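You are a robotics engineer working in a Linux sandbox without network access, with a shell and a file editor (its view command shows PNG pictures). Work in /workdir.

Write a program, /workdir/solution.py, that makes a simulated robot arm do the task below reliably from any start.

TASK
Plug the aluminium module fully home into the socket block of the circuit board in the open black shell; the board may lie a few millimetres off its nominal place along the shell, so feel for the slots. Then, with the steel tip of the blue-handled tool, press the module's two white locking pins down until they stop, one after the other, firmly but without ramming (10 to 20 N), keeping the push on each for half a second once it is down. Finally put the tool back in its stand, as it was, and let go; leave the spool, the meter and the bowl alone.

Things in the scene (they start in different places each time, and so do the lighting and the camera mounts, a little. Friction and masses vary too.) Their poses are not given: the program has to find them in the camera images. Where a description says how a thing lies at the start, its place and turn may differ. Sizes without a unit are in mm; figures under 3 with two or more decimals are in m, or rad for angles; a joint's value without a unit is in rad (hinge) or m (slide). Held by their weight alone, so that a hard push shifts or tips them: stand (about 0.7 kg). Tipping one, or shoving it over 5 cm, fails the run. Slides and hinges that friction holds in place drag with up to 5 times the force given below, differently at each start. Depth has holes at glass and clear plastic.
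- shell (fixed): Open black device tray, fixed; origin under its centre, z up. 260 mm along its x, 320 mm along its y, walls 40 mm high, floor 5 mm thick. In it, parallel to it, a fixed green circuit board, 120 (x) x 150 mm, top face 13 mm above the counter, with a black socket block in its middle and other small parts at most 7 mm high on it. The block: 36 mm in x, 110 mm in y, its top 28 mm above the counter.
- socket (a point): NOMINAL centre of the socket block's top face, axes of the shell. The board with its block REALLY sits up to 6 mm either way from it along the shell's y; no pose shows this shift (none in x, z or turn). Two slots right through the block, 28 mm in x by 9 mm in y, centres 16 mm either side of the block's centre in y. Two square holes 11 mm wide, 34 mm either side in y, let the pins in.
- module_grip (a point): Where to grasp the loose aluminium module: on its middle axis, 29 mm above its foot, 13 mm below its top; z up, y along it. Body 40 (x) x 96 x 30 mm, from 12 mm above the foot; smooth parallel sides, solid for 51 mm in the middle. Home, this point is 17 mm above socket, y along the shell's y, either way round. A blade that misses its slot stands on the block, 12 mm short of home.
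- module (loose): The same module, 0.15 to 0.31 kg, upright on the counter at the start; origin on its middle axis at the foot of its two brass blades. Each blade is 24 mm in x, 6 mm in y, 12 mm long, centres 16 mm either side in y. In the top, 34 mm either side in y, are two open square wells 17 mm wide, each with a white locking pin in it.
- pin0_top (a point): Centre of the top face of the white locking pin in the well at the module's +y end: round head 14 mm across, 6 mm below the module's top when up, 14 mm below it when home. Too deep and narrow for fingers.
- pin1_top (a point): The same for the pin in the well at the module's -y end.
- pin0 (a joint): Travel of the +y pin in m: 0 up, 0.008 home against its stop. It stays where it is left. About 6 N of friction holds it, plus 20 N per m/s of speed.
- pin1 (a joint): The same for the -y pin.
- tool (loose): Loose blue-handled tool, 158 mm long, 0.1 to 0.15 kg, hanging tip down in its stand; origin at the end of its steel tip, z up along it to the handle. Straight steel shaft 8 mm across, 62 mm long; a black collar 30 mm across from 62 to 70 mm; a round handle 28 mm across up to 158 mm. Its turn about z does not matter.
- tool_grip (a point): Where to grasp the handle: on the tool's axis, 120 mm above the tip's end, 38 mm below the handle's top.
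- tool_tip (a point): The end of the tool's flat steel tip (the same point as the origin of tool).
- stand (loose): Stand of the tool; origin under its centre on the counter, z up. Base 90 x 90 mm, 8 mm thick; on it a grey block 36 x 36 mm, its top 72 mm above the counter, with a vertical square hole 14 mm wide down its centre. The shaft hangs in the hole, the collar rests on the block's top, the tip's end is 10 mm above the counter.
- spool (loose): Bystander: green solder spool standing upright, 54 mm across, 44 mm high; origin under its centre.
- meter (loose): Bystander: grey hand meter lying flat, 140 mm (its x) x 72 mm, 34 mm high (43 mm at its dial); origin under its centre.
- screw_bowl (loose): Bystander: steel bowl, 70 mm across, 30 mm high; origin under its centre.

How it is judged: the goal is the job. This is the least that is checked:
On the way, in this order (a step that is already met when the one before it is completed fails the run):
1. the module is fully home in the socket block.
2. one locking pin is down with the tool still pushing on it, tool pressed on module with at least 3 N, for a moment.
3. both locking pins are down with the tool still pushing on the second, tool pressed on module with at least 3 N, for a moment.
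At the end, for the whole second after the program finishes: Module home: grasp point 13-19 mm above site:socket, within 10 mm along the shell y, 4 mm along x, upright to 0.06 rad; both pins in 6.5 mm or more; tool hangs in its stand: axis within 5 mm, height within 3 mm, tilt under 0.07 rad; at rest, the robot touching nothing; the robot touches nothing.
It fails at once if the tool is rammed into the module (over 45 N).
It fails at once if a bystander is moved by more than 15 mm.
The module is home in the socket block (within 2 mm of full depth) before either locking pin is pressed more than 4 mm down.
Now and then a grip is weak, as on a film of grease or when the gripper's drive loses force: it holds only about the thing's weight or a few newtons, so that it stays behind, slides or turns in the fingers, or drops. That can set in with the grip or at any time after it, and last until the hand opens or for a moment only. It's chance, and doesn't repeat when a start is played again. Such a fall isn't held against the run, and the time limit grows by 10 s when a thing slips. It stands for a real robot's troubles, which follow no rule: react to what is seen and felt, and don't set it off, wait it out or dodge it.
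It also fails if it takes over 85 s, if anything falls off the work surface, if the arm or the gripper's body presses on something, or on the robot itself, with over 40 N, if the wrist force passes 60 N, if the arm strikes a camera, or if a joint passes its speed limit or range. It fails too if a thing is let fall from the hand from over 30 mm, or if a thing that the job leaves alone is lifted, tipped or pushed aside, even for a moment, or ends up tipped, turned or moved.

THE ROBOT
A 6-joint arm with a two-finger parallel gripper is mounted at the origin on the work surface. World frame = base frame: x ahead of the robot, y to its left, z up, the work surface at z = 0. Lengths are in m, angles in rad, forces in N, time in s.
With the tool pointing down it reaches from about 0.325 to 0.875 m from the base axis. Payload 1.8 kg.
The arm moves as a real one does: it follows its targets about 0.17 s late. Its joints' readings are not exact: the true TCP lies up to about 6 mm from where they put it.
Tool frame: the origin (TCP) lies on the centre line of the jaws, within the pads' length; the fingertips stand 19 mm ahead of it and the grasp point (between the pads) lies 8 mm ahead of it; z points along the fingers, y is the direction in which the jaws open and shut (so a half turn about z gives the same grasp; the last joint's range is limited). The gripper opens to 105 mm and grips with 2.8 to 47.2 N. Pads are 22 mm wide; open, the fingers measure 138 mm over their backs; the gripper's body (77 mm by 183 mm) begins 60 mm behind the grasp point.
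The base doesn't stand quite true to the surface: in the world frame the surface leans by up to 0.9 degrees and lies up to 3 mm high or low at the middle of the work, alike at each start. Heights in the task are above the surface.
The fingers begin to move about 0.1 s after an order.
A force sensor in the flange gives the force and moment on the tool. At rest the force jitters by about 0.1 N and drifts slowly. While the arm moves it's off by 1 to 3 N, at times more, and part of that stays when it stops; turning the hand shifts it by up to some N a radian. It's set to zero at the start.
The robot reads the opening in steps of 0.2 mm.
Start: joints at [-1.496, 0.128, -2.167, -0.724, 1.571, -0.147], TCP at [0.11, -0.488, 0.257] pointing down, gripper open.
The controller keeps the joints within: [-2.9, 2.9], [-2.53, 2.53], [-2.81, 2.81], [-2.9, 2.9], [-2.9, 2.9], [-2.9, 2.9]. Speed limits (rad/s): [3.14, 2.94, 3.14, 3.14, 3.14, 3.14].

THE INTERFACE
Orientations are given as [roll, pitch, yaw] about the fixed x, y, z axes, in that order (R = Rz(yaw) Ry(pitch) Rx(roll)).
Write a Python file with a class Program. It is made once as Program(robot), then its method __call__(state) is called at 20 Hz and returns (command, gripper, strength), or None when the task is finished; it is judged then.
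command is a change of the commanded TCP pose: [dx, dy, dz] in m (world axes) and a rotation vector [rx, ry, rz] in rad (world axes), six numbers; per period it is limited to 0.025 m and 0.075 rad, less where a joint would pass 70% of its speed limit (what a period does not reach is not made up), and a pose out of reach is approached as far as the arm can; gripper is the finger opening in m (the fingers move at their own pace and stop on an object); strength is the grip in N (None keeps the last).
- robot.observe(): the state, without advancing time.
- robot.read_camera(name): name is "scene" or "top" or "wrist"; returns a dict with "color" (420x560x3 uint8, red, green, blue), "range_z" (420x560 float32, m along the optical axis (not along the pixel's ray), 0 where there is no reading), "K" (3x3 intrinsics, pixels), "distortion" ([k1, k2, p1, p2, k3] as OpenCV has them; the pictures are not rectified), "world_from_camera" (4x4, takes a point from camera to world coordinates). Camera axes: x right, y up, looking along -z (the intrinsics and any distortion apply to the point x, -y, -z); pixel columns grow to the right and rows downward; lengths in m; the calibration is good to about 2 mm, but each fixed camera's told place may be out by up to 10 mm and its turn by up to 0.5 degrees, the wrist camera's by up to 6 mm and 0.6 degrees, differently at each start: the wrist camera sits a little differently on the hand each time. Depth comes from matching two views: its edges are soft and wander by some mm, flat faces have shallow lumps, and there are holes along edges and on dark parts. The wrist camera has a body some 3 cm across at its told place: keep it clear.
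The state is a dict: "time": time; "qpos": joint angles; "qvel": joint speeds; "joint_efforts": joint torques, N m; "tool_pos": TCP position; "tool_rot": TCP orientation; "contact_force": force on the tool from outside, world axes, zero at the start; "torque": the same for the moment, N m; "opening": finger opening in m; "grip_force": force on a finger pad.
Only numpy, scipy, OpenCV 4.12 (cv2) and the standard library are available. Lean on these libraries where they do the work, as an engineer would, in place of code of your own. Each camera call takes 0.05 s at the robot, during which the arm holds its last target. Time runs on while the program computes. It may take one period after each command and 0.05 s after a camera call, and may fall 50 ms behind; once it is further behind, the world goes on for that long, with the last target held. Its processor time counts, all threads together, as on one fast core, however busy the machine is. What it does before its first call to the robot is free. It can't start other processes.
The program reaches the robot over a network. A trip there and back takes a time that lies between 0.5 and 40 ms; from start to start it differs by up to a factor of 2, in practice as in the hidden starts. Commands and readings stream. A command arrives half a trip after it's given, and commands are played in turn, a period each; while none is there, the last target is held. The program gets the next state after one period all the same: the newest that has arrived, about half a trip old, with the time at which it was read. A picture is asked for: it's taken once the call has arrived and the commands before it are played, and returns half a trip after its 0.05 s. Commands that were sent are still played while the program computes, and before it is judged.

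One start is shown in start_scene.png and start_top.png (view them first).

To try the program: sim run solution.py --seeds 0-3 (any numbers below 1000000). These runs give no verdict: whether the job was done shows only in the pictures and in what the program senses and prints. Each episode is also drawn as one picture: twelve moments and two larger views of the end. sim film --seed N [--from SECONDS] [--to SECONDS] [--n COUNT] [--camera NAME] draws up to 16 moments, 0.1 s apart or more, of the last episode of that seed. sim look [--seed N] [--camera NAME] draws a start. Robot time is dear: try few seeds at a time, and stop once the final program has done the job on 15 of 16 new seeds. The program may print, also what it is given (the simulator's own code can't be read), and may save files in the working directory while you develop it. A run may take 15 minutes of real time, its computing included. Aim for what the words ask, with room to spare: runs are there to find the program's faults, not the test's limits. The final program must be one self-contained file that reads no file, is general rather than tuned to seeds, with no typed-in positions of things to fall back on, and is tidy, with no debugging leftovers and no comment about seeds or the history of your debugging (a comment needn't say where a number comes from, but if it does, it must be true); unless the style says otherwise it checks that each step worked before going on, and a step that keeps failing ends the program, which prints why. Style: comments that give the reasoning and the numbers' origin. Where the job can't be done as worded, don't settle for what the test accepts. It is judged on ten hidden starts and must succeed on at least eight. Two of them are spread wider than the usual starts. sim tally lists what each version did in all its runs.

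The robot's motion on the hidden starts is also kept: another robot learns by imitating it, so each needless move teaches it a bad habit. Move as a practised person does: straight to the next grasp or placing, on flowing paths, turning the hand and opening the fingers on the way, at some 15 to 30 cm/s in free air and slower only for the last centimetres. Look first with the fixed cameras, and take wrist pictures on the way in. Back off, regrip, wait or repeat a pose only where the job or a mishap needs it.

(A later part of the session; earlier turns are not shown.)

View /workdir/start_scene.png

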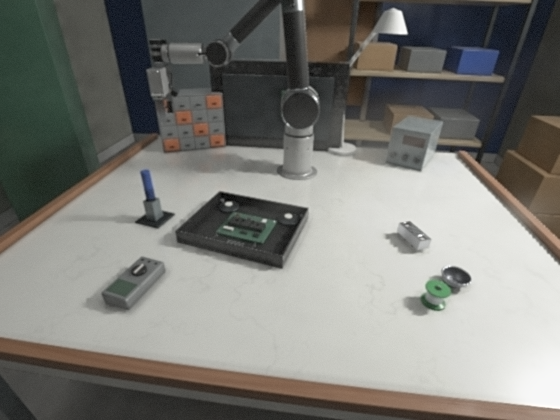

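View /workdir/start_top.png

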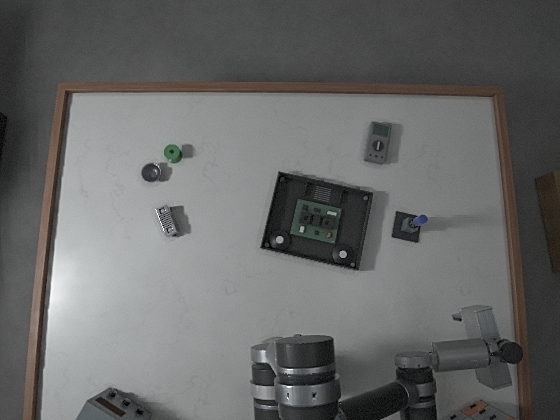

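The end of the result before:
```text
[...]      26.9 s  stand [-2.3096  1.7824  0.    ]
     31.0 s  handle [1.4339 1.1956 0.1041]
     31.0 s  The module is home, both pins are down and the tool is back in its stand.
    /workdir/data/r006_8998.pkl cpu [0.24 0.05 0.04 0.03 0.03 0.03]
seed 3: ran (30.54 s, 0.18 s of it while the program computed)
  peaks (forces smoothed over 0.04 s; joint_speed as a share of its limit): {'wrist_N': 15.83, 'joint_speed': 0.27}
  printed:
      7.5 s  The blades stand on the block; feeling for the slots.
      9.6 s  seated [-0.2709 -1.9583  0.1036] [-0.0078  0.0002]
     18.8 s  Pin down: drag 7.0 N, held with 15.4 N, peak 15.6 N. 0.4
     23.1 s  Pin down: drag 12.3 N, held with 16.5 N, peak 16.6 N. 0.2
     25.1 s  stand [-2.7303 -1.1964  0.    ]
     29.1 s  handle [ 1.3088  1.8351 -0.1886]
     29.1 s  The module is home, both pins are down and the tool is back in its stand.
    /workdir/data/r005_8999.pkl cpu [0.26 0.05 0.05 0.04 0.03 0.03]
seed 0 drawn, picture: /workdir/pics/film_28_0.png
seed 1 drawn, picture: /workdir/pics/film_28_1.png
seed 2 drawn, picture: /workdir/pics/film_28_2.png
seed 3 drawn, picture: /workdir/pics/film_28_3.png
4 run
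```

```bash
cd /workdir; python3 dev/p.py 005 5.5 9.6 2; python3 dev/p.py 006 15.8 22 2; python3 dev/p.py 005 12.2 14.8 2;python3 dev/p.py 005 25.2 28.5 2
```

View /workdir/pics/film_28_3.png

```text
5.51 plug_module/run [ 534.9 -166.   102.3] [ 526.2 -203.7   99.2] [-2.7 -1.3 -3.5] 39.8 45.0
5.61 plug_module/run [ 537.6 -150.4  102.3] [ 528.9 -188.1   99.2] [-2.3 -1.7 -2.3] 39.8 45.0
5.71 plug_module/run [ 540.2 -134.7  102.3] [ 531.5 -172.5   99.2] [-3.2 -0.6 -1.2] 39.8 45.0
5.81 plug_module/run [ 542.8 -119.5  102.3] [ 534.2 -156.9   99.2] [-2.9 -1.7 -2.5] 39.8 45.0
5.91 plug_module/run [ 545.  -106.9  102.3] [ 536.9 -141.3   99.2] [-4.  -1.5 -2.8] 39.8 45.0
6.01 plug_module/run [546.3 -98.9 102.3] [ 539.5 -126.1   99.2] [-3.5 -1.9 -3.3] 39.8 45.0
6.11 plug_module/wait [547.  -95.5 101.6] [ 541.7 -112.7   99.2] [ 1.  -0.1  0.6] 39.8 45.0
6.29 plug_module/wait [547.9 -96.3  99.3] [544.2 -98.3  99.2] [ 0.5  0.5 -0.6] 39.8 45.0
6.39 plug_module/wait [548.3 -96.9  95.4] [545.6 -96.3 100.3] [ 0.9  0.1 -0.5] 39.8 45.0
6.49 enter/feel_down [548.3 -96.9  89.8] [546.6 -96.1 101.2] [ 1.  -0.4  0.3] 39.8 45.0
6.67 enter/feel_down [548.4 -97.   83.4] [546.3 -95.9  93.9] [ 0.7  0.1 -0.2] 39.8 45.0
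6.78 enter/feel_down [548.4 -97.   77.8] [546.3 -95.9  89.3] [1.  0.1 0.3] 39.8 45.0
6.88 enter/feel_down [548.4 -97.   73.7] [546.4 -95.9  84. ] [ 0.7 -0.2 -0. ] 39.8 45.0
6.97 enter/feel_down [548.4 -97.   71.4] [546.2 -95.7  77.6] [ 1.   0.1 -0.3] 39.8 45.0
7.08 enter/feel_down [548.4 -97.   69.8] [546.4 -95.8  72.6] [ 0.9 -0.5 -0.2] 39.8 45.0
7.17 enter/feel_down [548.4 -97.   68.3] [547.3 -95.9  70.1] [ 0.5 -0.5 -0.4] 39.8 45.0
7.28 enter/feel_down [548.4 -97.   66.8] [547.7 -96.   68.8] [ 0.7 -0.1 -0.3] 39.8 45.0
7.38 enter/feel_down [548.4 -97.   65.3] [548.1 -96.1  67.8] [-0.6 -0.1  0.6] 39.8 45.0
7.47 feel_for_slots/wait [548.4 -97.   65.6] [548.3 -96.2  66.6] [-1.5  0.5  5.9] 39.8 45.0
7.58 feel_for_slots/wait [548.4 -97.   65.6] [549.6 -96.5  66.4] [-2.1  1.  12.1] 39.8 45.0
7.67 feel_for_slots/wait [548.4 -97.   65.6] [549.5 -96.7  65.5] [ 0.7 -4.9  1.6] 39.8 45.0
7.78 feel_for_slots/lean [548.4 -96.4  65.3] [549.4 -96.7  65.2] [ 0.6 -6.1  0.9] 39.8 45.0
7.88 feel_for_slots/lean [548.3 -95.8  65.1] [549.4 -96.7  65.2] [ 0.6 -5.9  1.4] 39.8 45.0
7.97 feel_for_slots/lean [548.3 -95.2  64.8] [549.4 -96.7  65.2] [ 0.3 -5.6  0.8] 39.8 45.0
8.07 feel_for_slots/lean [548.3 -94.6  64.6] [549.4 -96.7  65.2] [ 0.3 -5.9  1. ] 39.8 45.0
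8.18 feel_for_slots/lean [548.3 -94.6  64.4] [549.3 -96.7  64.9] [ 0.6 -6.7  1.2] 39.8 45.0
8.28 feel_for_slots/lean [548.3 -95.2  64.1] [549.1 -96.7  64.3] [ 0.3 -7.9  1.5] 39.8 45.0
8.38 feel_for_slots/feel_down [549.  -96.7  62.6] [549.1 -96.7  64.1] [-0.4 -7.9  1.4] 39.8 45.0
8.47 feel_for_slots/feel_down [549.  -96.7  61.1] [549.1 -96.7  63.7] [ 0.4 -8.4  2. ] 39.8 45.0
8.57 feel_for_slots/feel_down [549.  -96.7  59.6] [548.9 -96.7  62.5] [ 0.8 -9.9  2.1] 39.8 45.0
8.68 set_down/feel_down [549.  -96.7  58.1] [549.1 -96.7  61. ] [ 0.2 -8.   1.8] 39.8 45.0
8.78 set_down/feel_down [549.  -96.7  56.6] [549.2 -96.7  59.5] [-0.1 -7.9  1.9] 39.8 45.0
8.88 set_down/feel_down [549.  -96.7  55.1] [549.2 -96.8  58. ] [-0.1 -9.   2. ] 39.8 45.0
8.97 set_down/lean [549.  -96.7  54.2] [549.3 -96.8  56.6] [ 0.3 -9.   2.3] 39.8 45.0
9.07 plug_module/release [549.  -96.7  54. ] [549.3 -96.8  55.1] [-0.6 -9.8  4.5] 39.8 45.0
9.18 plug_module/release [549.  -96.7  54. ] [549.9 -97.   54.8] [-4.2 -8.6 13.4] 39.8 45.0
9.28 plug_module/wait [549.  -96.7  54.1] [550.  -96.5  54.2] [ 0.4 -0.4  3.4] 46.2 0.0
9.38 plug_module/wait [549.  -96.7  57. ] [549.6 -96.4  53.3] [-0.2  0.4  2.2] 63.5 0.0
9.47 plug_module/wait [549.  -96.7  66.7] [549.5 -96.4  53.2] [-0.4 -0.1  2.3] 71.0 0.0
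9.57 pick_tool/run [549.  -96.6  85. ] [549.2 -96.3  53.1] [ 0.  -0.1  2.7] 72.0 0.0
15.88 enter/feel_down [616.1 -23.8 214.3] [601.9 -40.7 219.1] [ 0.6  0.8 -0. ] 26.7 45.0
15.97 enter/feel_down [617.9 -21.5 211.1] [607.9 -33.4 217.7] [ 0.3 -0.4 -0.7] 26.7 45.0
16.07 enter/feel_down [617.9 -21.4 206.2] [613.  -28.2 216.9] [ 0.   0.1 -0.1] 26.7 45.0
16.18 enter/feel_down [617.9 -21.4 200.2] [615.6 -24.5 213. ] [ 0.1 -0.  -0. ] 26.7 45.0
16.27 enter/feel_down [617.9 -21.4 194.5] [615.9 -22.6 207. ] [-0.3 -0.6 -0.8] 26.7 45.0
16.38 enter/feel_down [617.9 -21.4 190.4] [619.  -22.3 204.1] [ 0.3 -0.4 -0.6] 26.7 45.0
16.48 enter/feel_down [617.9 -21.4 188.1] [620.5 -22.3 199.6] [ 0.6 -0.6 -0.4] 26.7 45.0
16.57 enter/feel_down [617.9 -21.4 186.6] [619.1 -21.9 193.1] [ 0.  -0.4 -0.4] 26.7 45.0
16.68 enter/feel_down [617.9 -21.4 185.1] [618.4 -21.6 188.9] [-0.3 -0.4 -0.5] 26.7 45.0
16.77 enter/feel_down [617.9 -21.4 183.6] [618.2 -21.4 186.9] [-0.1 -0.4 -0.6] 26.7 45.0
16.88 enter/feel_down [617.9 -21.4 182.1] [618.1 -21.4 185.4] [ 0.  -0.2  0.6] 26.7 45.0
16.98 enter/feel_down [617.9 -21.4 180.6] [618.  -21.3 183.9] [ 0.5 -0.1  0.2] 26.7 45.0
17.07 enter/feel_down [617.9 -21.4 179.1] [617.8 -21.3 182.1] [0.7 0.1 0.4] 26.7 45.0
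17.18 enter/feel_down [617.9 -21.4 177.6] [617.8 -21.2 180.4] [-0.  -0.1  0.1] 26.7 45.0
17.27 push_pin/feel_down [617.9 -21.4 176.1] [617.8 -21.2 178.9] [0.3 0.2 0.3] 26.7 45.0
17.38 push_pin/feel_down [617.9 -21.4 174.6] [617.7 -21.2 177.3] [0.1 0.6 0.5] 26.7 45.0
17.48 push_pin/feel_down [617.9 -21.4 173.1] [617.9 -21.3 176.2] [-0.4  0.1  4.5] 26.7 45.0
17.57 push_pin/feel_down [617.9 -21.4 171.6] [618.8 -21.4 176. ] [-2.   0.9 10.6] 26.7 45.1
17.68 push_pin/feel_down [617.9 -21.4 170.1] [619.4 -21.5 175.6] [-2.5  0.8 12.3] 26.7 45.1
17.77 push_pin/feel_down [617.9 -21.4 168.6] [619.5 -21.5 174.3] [-2.6  0.5 12.4] 26.7 45.1
17.88 push_pin/lean [617.9 -21.4 168.4] [619.5 -21.5 172.7] [-2.5  0.8 12.5] 26.7 45.1
17.98 push_pin/lean [617.9 -21.4 168.2] [619.5 -21.5 171.3] [-2.4  0.5 12.8] 26.7 45.1
18.07 push_pin/lean [617.9 -21.4 168. ] [619.5 -21.5 170.4] [-1.8  0.7 12.4] 26.7 45.1
18.18 push_pin/lean [617.9 -21.4 167.8] [619.5 -21.5 170. ] [-2.   0.4 12.5] 26.7 45.1
18.27 push_pin/lean [617.9 -21.4 167.6] [619.5 -21.5 169.9] [-2.   1.1 12.5] 26.7 45.1
18.38 push_pin/lean [617.9 -21.4 167.4] [619.5 -21.5 169.7] [-2.   0.9 12.4] 26.7 45.1
18.48 push_pin/lean [617.9 -21.4 167.2] [619.5 -21.5 169.5] [-2.3  1.1 12.1] 26.7 45.1
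18.57 push_pin/lean [617.9 -21.4 167. ] [619.5 -21.5 169.3] [-2.3  1.  12.4] 26.7 45.1
18.68 push_pin/lean [617.9 -21.4 166.8] [619.5 -21.5 169.1] [-2.2  0.6 12.5] 26.7 45.1
18.77 push_pin/lean [617.9 -21.4 166.6] [619.5 -21.5 168.9] [-2.3  1.2 12.4] 26.7 45.1
18.88 push_pin/lean [617.9 -21.4 166.4] [619.5 -21.5 168.7] [-2.4  0.9 12.3] 26.7 45.1
18.98 push_pin/lean [617.9 -21.4 166.2] [619.5 -21.5 168.5] [-2.2  1.2 12.3] 26.7 45.1
19.07 push_pin/lean [617.9 -21.4 166. ] [619.5 -21.5 168.3] [-2.5  0.9 12.2] 26.7 45.1
19.18 push_pin/lean [617.9 -21.4 165.8] [619.5 -21.5 168.1] [-2.7  1.2 12.4] 26.7 45.1
19.27 push_pin/lean [617.9 -21.4 165.6] [619.5 -21.5 168. ] [-3.   0.7 13.4] 26.7 45.1
19.38 push_pin/lean [617.9 -21.4 165.5] [619.6 -21.5 167.9] [-3.   1.2 14.1] 26.7 45.2
19.48 push_pin/lean [617.9 -21.4 165.4] [619.7 -21.5 167.9] [-3.3  1.2 15.1] 26.7 45.2
19.57 push_pin/lean [617.9 -21.4 165.4] [619.8 -21.5 167.9] [-3.8  1.6 15.4] 26.7 45.2
19.68 push_pin/lean [617.9 -21.4 165.3] [619.8 -21.5 167.9] [-3.3  1.  15.1] 26.7 45.2
19.77 push_pin/lean [617.9 -21.4 165.2] [619.9 -21.5 167.9] [-3.1  1.2 15.6] 26.7 45.2
19.88 push_pin/lean [617.9 -21.4 165.2] [619.9 -21.5 167.9] [-3.2  1.4 15.7] 26.7 45.2
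19.98 press_pin/wait [617.9 -21.4 165.2] [620.  -21.5 167.9] [-3.2  0.9 16.1] 26.7 45.2
20.07 press_pin/wait [617.9 -21.4 166. ] [620.  -21.5 167.9] [-3.   1.2 15.8] 26.7 45.2
20.18 press_pin/wait [617.9 -21.4 168.8] [620.  -21.6 167.9] [-3.4  1.1 15.8] 26.7 45.2
20.27 press_pin/wait [617.9 -21.4 173.8] [620.  -21.5 167.9] [-3.3  1.1 15.9] 26.7 45.2
20.38 press_pin/wait [617.9 -21.4 180. ] [620.  -21.6 167.9] [-3.2  1.1 15.6] 26.7 45.2
20.48 press_pin/run [617.9 -21.3 186. ] [619.  -21.4 168. ] [ 3.3 -0.1  8.7] 26.7 44.9
20.57 press_pin/run [618.3 -19.6 190.5] [615.4 -20.9 168.5] [ 0.3  0.3 -1.3] 26.7 45.0
20.68 press_pin/run [619.3 -13.8 192.7] [614.  -20.6 173.6] [ 0.1  0.9 -0.7] 26.7 45.0
20.77 press_pin/run [621.3  -3.3 193.3] [616.2 -19.9 183. ] [0.4 0.4 0.2] 26.7 45.0
20.88 press_pin/run [623.9  10.5 193.3] [618.2 -15.9 189.3] [ 0.3 -0.5  0.5] 26.7 45.0
20.98 press_pin/run [626.5  24.6 193.3] [620.   -7.6 191.7] [ 0.7 -0.5  0.1] 26.7 45.0
21.07 press_pin/run [628.6  36.  193.3] [622.5   4.3 194.3] [0.8 0.3 0.4] 26.7 45.0
21.18 press_pin/run [629.9  42.8 193.3] [625.6  18.2 196.9] [-0.2  0.4  0.8] 26.7 45.0
21.27 press_pin/run [630.4  45.3 193.3] [627.8  30.6 195.9] [0.1 1.5 0.2] 26.7 45.0
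21.38 enter/feel_down [630.4  45.5 191.8] [628.9  39.5 193.6] [ 0.3  0.1 -0.7] 26.7 45.0
21.48 enter/feel_down [630.4  45.5 190.3] [629.7  44.  192.4] [ 0.3 -0.5 -0.3] 26.7 45.0
21.57 enter/feel_down [630.4  45.5 188.8] [629.7  45.3 191.3] [-0.2 -1.  -0.6] 26.7 45.0
21.68 enter/feel_down [630.4  45.5 187.3] [629.5  45.4 189.6] [ 0.3 -0.9 -0.1] 26.7 45.0
21.77 enter/feel_down [630.4  45.5 185.8] [629.5  45.4 187.9] [-0.1 -1.1 -0.7] 26.7 45.0
21.88 enter/feel_down [630.4  45.5 184.3] [630.7  45.5 187.6] [ 0.8 -1.4  0. ] 26.7 45.0
21.98 enter/feel_down [630.4  45.5 182.8] [631.7  45.4 187.1] [0.  0.  0.2] 26.7 45.0
12.23 settle/run [501.5 247.9 138.6] [504.6 249.5 161.6] [-0.3 -0.6  2.9] 69.9 0.0
12.33 settle/run [501.5 247.9 137.1] [504.2 249.4 149.1] [ 0.1 -0.2  2.4] 69.9 0.0
12.43 pick_tool/grasp [501.5 247.9 137.1] [503.3 249.1 140.7] [-0.2  0.3  1.7] 69.9 0.0
12.53 pick_tool/grasp [501.5 247.9 137.1] [502.3 248.7 137.1] [-0.4  0.4  2.2] 69.9 0.0
12.63 pick_tool/grasp [501.5 247.9 137.1] [502.1 248.7 136.8] [-0.1  0.4  2.4] 63.5 0.0
12.73 pick_tool/grasp [501.5 247.9 137.1] [501.9 248.6 136.7] [-0.2  0.2  2.3] 46.2 0.0
12.83 pick_tool/grasp [501.5 247.9 137.1] [501.6 248.5 136.6] [0.1 0.3 2.8] 27.5 20.4
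12.93 pick_tool/run [501.6 248.5 136.8] [501.6 248.5 136.6] [0.4 0.5 2.7] 26.7 45.0
13.03 pick_tool/run [501.6 248.5 137.9] [501.6 248.5 136.6] [0.3 0.3 3.3] 26.7 45.0
13.13 pick_tool/run [501.6 248.5 140.7] [501.6 248.5 136.6] [0.4 0.3 3.6] 26.7 45.0
13.23 pick_tool/run [501.6 248.5 145.6] [501.6 248.5 136.6] [0.4 0.4 3.3] 26.7 45.0
13.33 pick_tool/run [501.6 248.5 152.9] [501.4 248.4 136.6] [1.  0.6 7.7] 26.7 45.0
13.43 pick_tool/run [501.6 248.5 162. ] [499.  247.6 137.4] [2.3 0.3 0.8] 26.7 45.0
13.53 pick_tool/run [501.6 248.5 172.4] [497.2 247.  143.3] [-0.2  0.  -0.5] 26.7 45.0
13.63 pick_tool/run [501.6 248.5 183.2] [498.  247.2 153.7] [-0.2  0.1  0.8] 26.7 45.0
13.73 pick_tool/run [501.6 248.5 193.4] [499.4 247.7 165.7] [-0.3 -0.5  1.3] 26.7 45.0
13.83 pick_tool/run [501.6 248.5 202.2] [499.6 247.7 176.5] [0.5 0.  1.3] 26.7 45.0
13.93 press_pin/run [501.6 248.4 208.9] [499.6 247.7 186.9] [-0.5  0.1  1.2] 26.7 45.0
14.12 press_pin/run [502.  245.6 213.4] [500.5 248.  202.6] [-0.5  0.5  1.7] 26.7 45.0
14.22 press_pin/run [503.3 235.9 215.7] [500.5 248.  205.9] [-0.3  0.3  1.3] 27.5 9.1
14.32 press_pin/run [505.6 217.8 216.5] [499.8 247.7 209.2] [ 0.1 -0.   1.2] 26.7 45.0
14.42 press_pin/run [508.9 192.9 216.6] [501.  243.8 213.9] [-0.8  1.4  1.3] 26.7 45.0
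14.52 press_pin/run [512.5 165.2 216.6] [506.1 229.3 218.7] [-0.2  1.2  2. ] 26.7 45.0
14.62 press_pin/run [516.1 137.4 216.6] [508.6 206.6 218.3] [ 0.2 -0.1  1.3] 26.7 45.0
14.72 press_pin/run [519.7 109.7 216.6] [511.3 180.5 217.4] [-1.1  0.5  1.8] 26.7 45.0
25.23 enter/feel_down [498.6 250.2 215.7] [500.4 246.2 223.2] [ 0.   0.6 -0.9] 26.7 45.0
25.33 enter/feel_down [497.8 249.8 210.5] [499.6 248.9 220.5] [-0.2 -0.7  0.2] 26.7 45.0
25.43 enter/feel_down [497.8 249.8 207. ] [499.1 249.7 217.4] [-0.8 -0.4 -0.9] 26.7 45.0
25.53 enter/feel_down [497.8 249.8 205.3] [500.6 250.4 215.3] [ 0.2 -0.6 -0.2] 26.7 45.0
25.63 enter/feel_down [497.8 249.8 203.8] [498.9 249.9 209.3] [ 0.1 -0.8 -0.6] 26.7 45.0
25.73 enter/feel_down [497.8 249.8 202.3] [498.  249.7 205.5] [-0.7 -0.4 -0.5] 26.7 45.0
25.83 enter/feel_down [497.8 249.8 200.8] [497.8 249.7 203.8] [0.2 0.1 0.3] 26.7 45.0
25.93 enter/feel_down [497.8 249.8 199.3] [497.6 249.8 202.4] [ 0.4 -0.1  0.2] 26.7 45.0
26.03 enter/feel_down [497.8 249.8 197.8] [497.5 249.8 200.9] [-0.2 -0.1 -0. ] 26.7 45.0
26.13 enter/feel_down [497.8 249.8 196.3] [497.4 249.8 199.2] [0.3 0.7 0.2] 26.7 45.0
26.23 set_down/feel_down [497.8 249.8 194.7] [497.3 249.8 197.6] [0.2 0.7 0. ] 26.7 45.0
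26.33 set_down/feel_down [497.8 249.8 192. ] [497.3 249.7 196. ] [ 0.3 -0.1 -0.1] 26.7 45.0
26.43 set_down/feel_down [497.8 249.8 187.7] [497.3 249.8 194.4] [ 0.3 -0.   0.2] 26.7 45.0
26.53 set_down/feel_down [497.8 249.8 181.7] [497.4 249.8 192.2] [0.2 0.2 0. ] 26.7 45.0
26.63 set_down/feel_down [497.8 249.8 174.2] [497.4 249.8 188.6] [ 0.2  0.2 -0. ] 26.7 45.0
26.73 set_down/feel_down [497.8 249.8 166.1] [497.4 249.8 183.2] [-0.1 -0.4  0.2] 26.7 45.0
26.83 set_down/feel_down [497.8 249.8 158.5] [497.3 249.8 176.1] [0.3 0.5 0.3] 26.7 45.0
26.93 set_down/feel_down [497.8 249.8 152.2] [497.2 249.8 168. ] [ 0.4  0.2 -0.5] 26.7 45.0
27.03 set_down/feel_down [497.8 249.8 147.8] [497.1 249.7 160.1] [ 0.4 -0.3 -0.2] 26.7 45.0
27.13 set_down/feel_down [497.8 249.8 144.9] [497.  249.7 153.3] [-0.3 -0.4 -0.2] 26.7 45.0
27.23 set_down/feel_down [497.8 249.8 143.2] [497.  249.7 148.2] [ 0.   0.1 -0.3] 26.7 45.0
27.33 set_down/feel_down [497.8 249.8 141.7] [497.  249.7 144.9] [-0.  -0.  -0.5] 26.7 45.0
27.43 set_down/feel_down [497.8 249.8 140.2] [497.2 249.8 143.1] [-0.3  0.1 -0.6] 26.7 45.0
27.53 set_down/lean [497.8 249.8 139.7] [497.3 249.8 141.7] [-0.2 -0.1 -0.2] 26.7 45.0
27.63 set_down/lean [497.8 249.8 139.2] [497.3 249.8 140.3] [ 0.3 -0.2 -0.5] 26.7 45.0
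27.73 return_tool/release [497.8 249.8 139.2] [497.9 250.1 140.1] [-0.9 -1.   7. ] 26.7 45.0
27.83 return_tool/release [497.8 249.8 139.2] [498.1 250.3 140. ] [ 0.2 -0.4  1.7] 27.5 0.1
27.93 settle/run [497.8 249.8 139.7] [497.5 250.  138.9] [ 0.6 -0.2  1.1] 41.4 0.0
28.03 settle/run [497.8 249.8 143.3] [497.3 250.  138.4] [-0.2  0.3  0.8] 56.7 0.0
28.13 settle/run [497.8 249.8 151.6] [497.3 250.  138.4] [ 0. -0.  1.] 59.7 0.0
28.23 settle/run [497.8 249.8 164.3] [496.5 249.7 137.9] [ 0.2 -0.4 -0.2] 59.9 0.0
28.33 settle/run [497.8 249.8 178.9] [493.5 248.7 140.6] [0.2 0.4 0.5] 59.9 0.0
28.43 settle/run [497.8 249.8 192.4] [492.8 248.4 151.8] [0.5 0.1 0.5] 60.1 0.0
```

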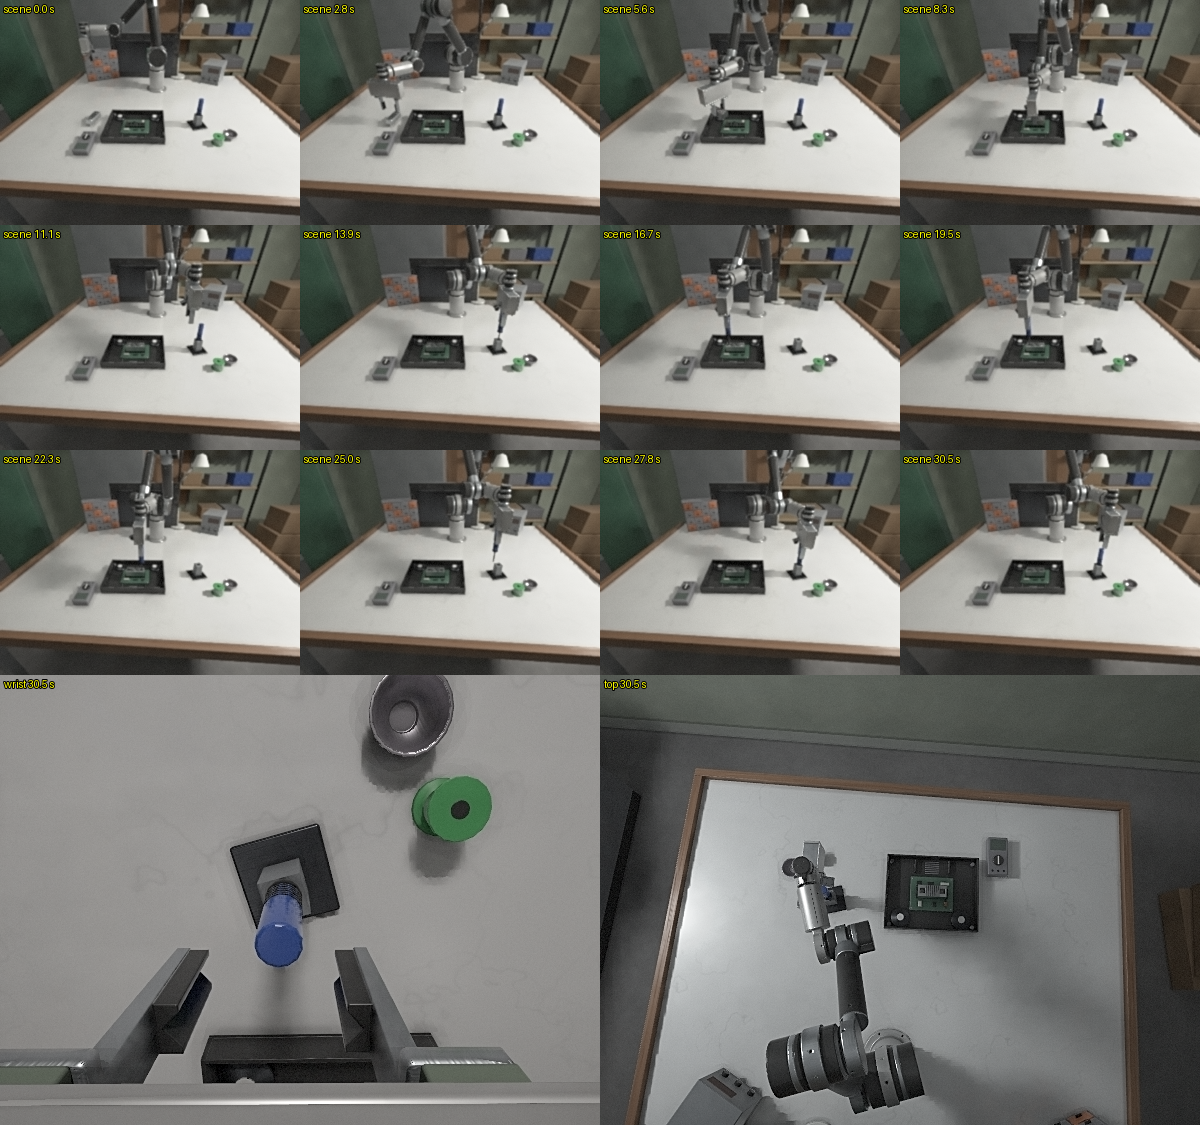

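```bash
cd /workdir; cat > dev/z3.py <<'E'
from m import *
from solution import *
np.set_printoptions(precision=2,suppress=True,linewidth=200)
rows=[]
for k in sys.argv[1:]:
    log,views=load(k);b=views[-1][2]['board'];print(k,coords(b))
    for i,(t,v,d) in enumerate(views):
        p=find_board(v,b)
        if p is None:continue
        m=find_module(v,v.hand@d['in_hand'] if 'socket' in t else d['module'],rise=.02) if i else None
        print('  ',t,coords(inv(b)@p)[:4]*1e3,m is not None and (coords(inv(v.hand)@m)*1e3,coords(inv(p)@m)[:3]*1e3))
    r=[]
    for i,dz,hs in((2,0,(.075,.06)),(2,.015,(.055,.018)),(7,.045,(.048,.02))):
        t,v,d=views[i];p=find_board(v,b)
        if dz>.02:p=find_module(v,d['module'])@frame(z=-dz)
        im=v.flatten(v.color,p@frame(z=dz),(.085,.07),.00025)[...,::-1].copy()
        cv2.rectangle(im,(340-int(hs[0]*4000),280-int(hs[1]*4000)),(340+int(hs[0]*4000),280+int(hs[1]*4000)),(0,0,255),1);r.append(im)
    rows.append(np.hstack(r))
cv2.imwrite('pics/z.png',np.vstack(rows))
E
python3 dev/z3.py 005 003 004
```

View /workdir/pics/z.png

```text
005 [ 0.55 -0.1   0.01  1.61  0.    0.  ]
   2.2 sight [ 0.69 -0.08  0.31 -1.58] False
   6.1 sight_socket [ 0.12 -0.04  0.02 -0.19] (array([-2.64,  0.19,  2.78, -2.32,  1.66,  5.16]), array([-11.74,   6.68,  89.75]))
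   6.5 sight_socket [-0.    0.   -0.    0.09] (array([-2.67,  0.3 ,  2.66, -8.06,  3.31,  4.08]), array([ 0.94,  1.44, 91.48]))
   9.6 plug_module [-0.22  0.22  0.22 -1.17] (array([-3.86, -1.4 ,  4.09, -1.57,  0.29, -5.12]), array([-0.04, -2.17, 44.9 ]))
   15.7 press_pin [ 0.88 -0.28 -0.43  0.26] (array([  -7.99,   -2.6 , -163.43,   -3.66,    0.08,   19.13]), array([ 1.34, -1.79, 45.33]))
003 [0.66 0.05 0.01 1.78 0.   0.  ]
   6.4 sight_socket [ 0.16  0.25  0.05 -1.13] (array([-1.32,  0.35,  3.04, 10.38,  7.22,  1.31]), array([-23.58,  24.07, 100.14]))
   6.8 sight_socket [-0.    0.01  0.   -0.15] (array([-1.35,  0.44,  2.97, 14.11,  6.72, -4.98]), array([-1.47,  5.65, 94.87]))
   9.0 plug_module [-0.09  0.2   0.08 -2.21] (array([-1.47, -0.89,  4.2 , 11.93, 11.91,  6.47]), array([-1.11, -0.37, 45.5 ]))
   10.6 sight [ 0.56 -0.84 -0.1  -3.49] False
   10.9 pick_tool [ 0.62 -1.38 -0.26  8.93] False
   14.7 press_pin [ 0.1  -0.2  -0.06 -1.33] (array([ -10.99,   -6.31, -163.48,    0.16,   15.32,   29.87]), array([-0.3 ,  0.25, 45.54]))
   29.1 return_tool [ 1.01 -1.3  -0.26  6.09] False
004 [ 0.68 -0.07  0.01 -1.78  0.    0.  ]
   2.3 sight [-0.61 -1.45  1.31 -6.47] False
   5.5 sight_socket [-0.04 -0.25 -0.13  0.53] (array([ 1.41,  0.24,  3.1 , -3.74,  0.64, -2.53]), array([ 30.15, -28.04,  98.28]))
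   5.9 sight_socket [ 0.    0.01 -0.   -0.1 ] (array([  1.38,   0.38,   3.05,   1.7 ,  -0.27, -15.35]), array([ 5.09, -0.92, 93.56]))
   8.3 plug_module [ 0.07 -0.05 -0.24 -0.11] (array([ 1.39,  0.61,  3.41, -2.58, -0.53, -7.12]), array([ 1.03,  1.34, 44.74]))
   15.0 press_pin [-0.34  0.17  0.07  0.27] (array([  69.67,   32.28, -163.03,   -5.51,  -21.96,  -16.81]), array([ 0.75,  1.19, 44.78]))
```

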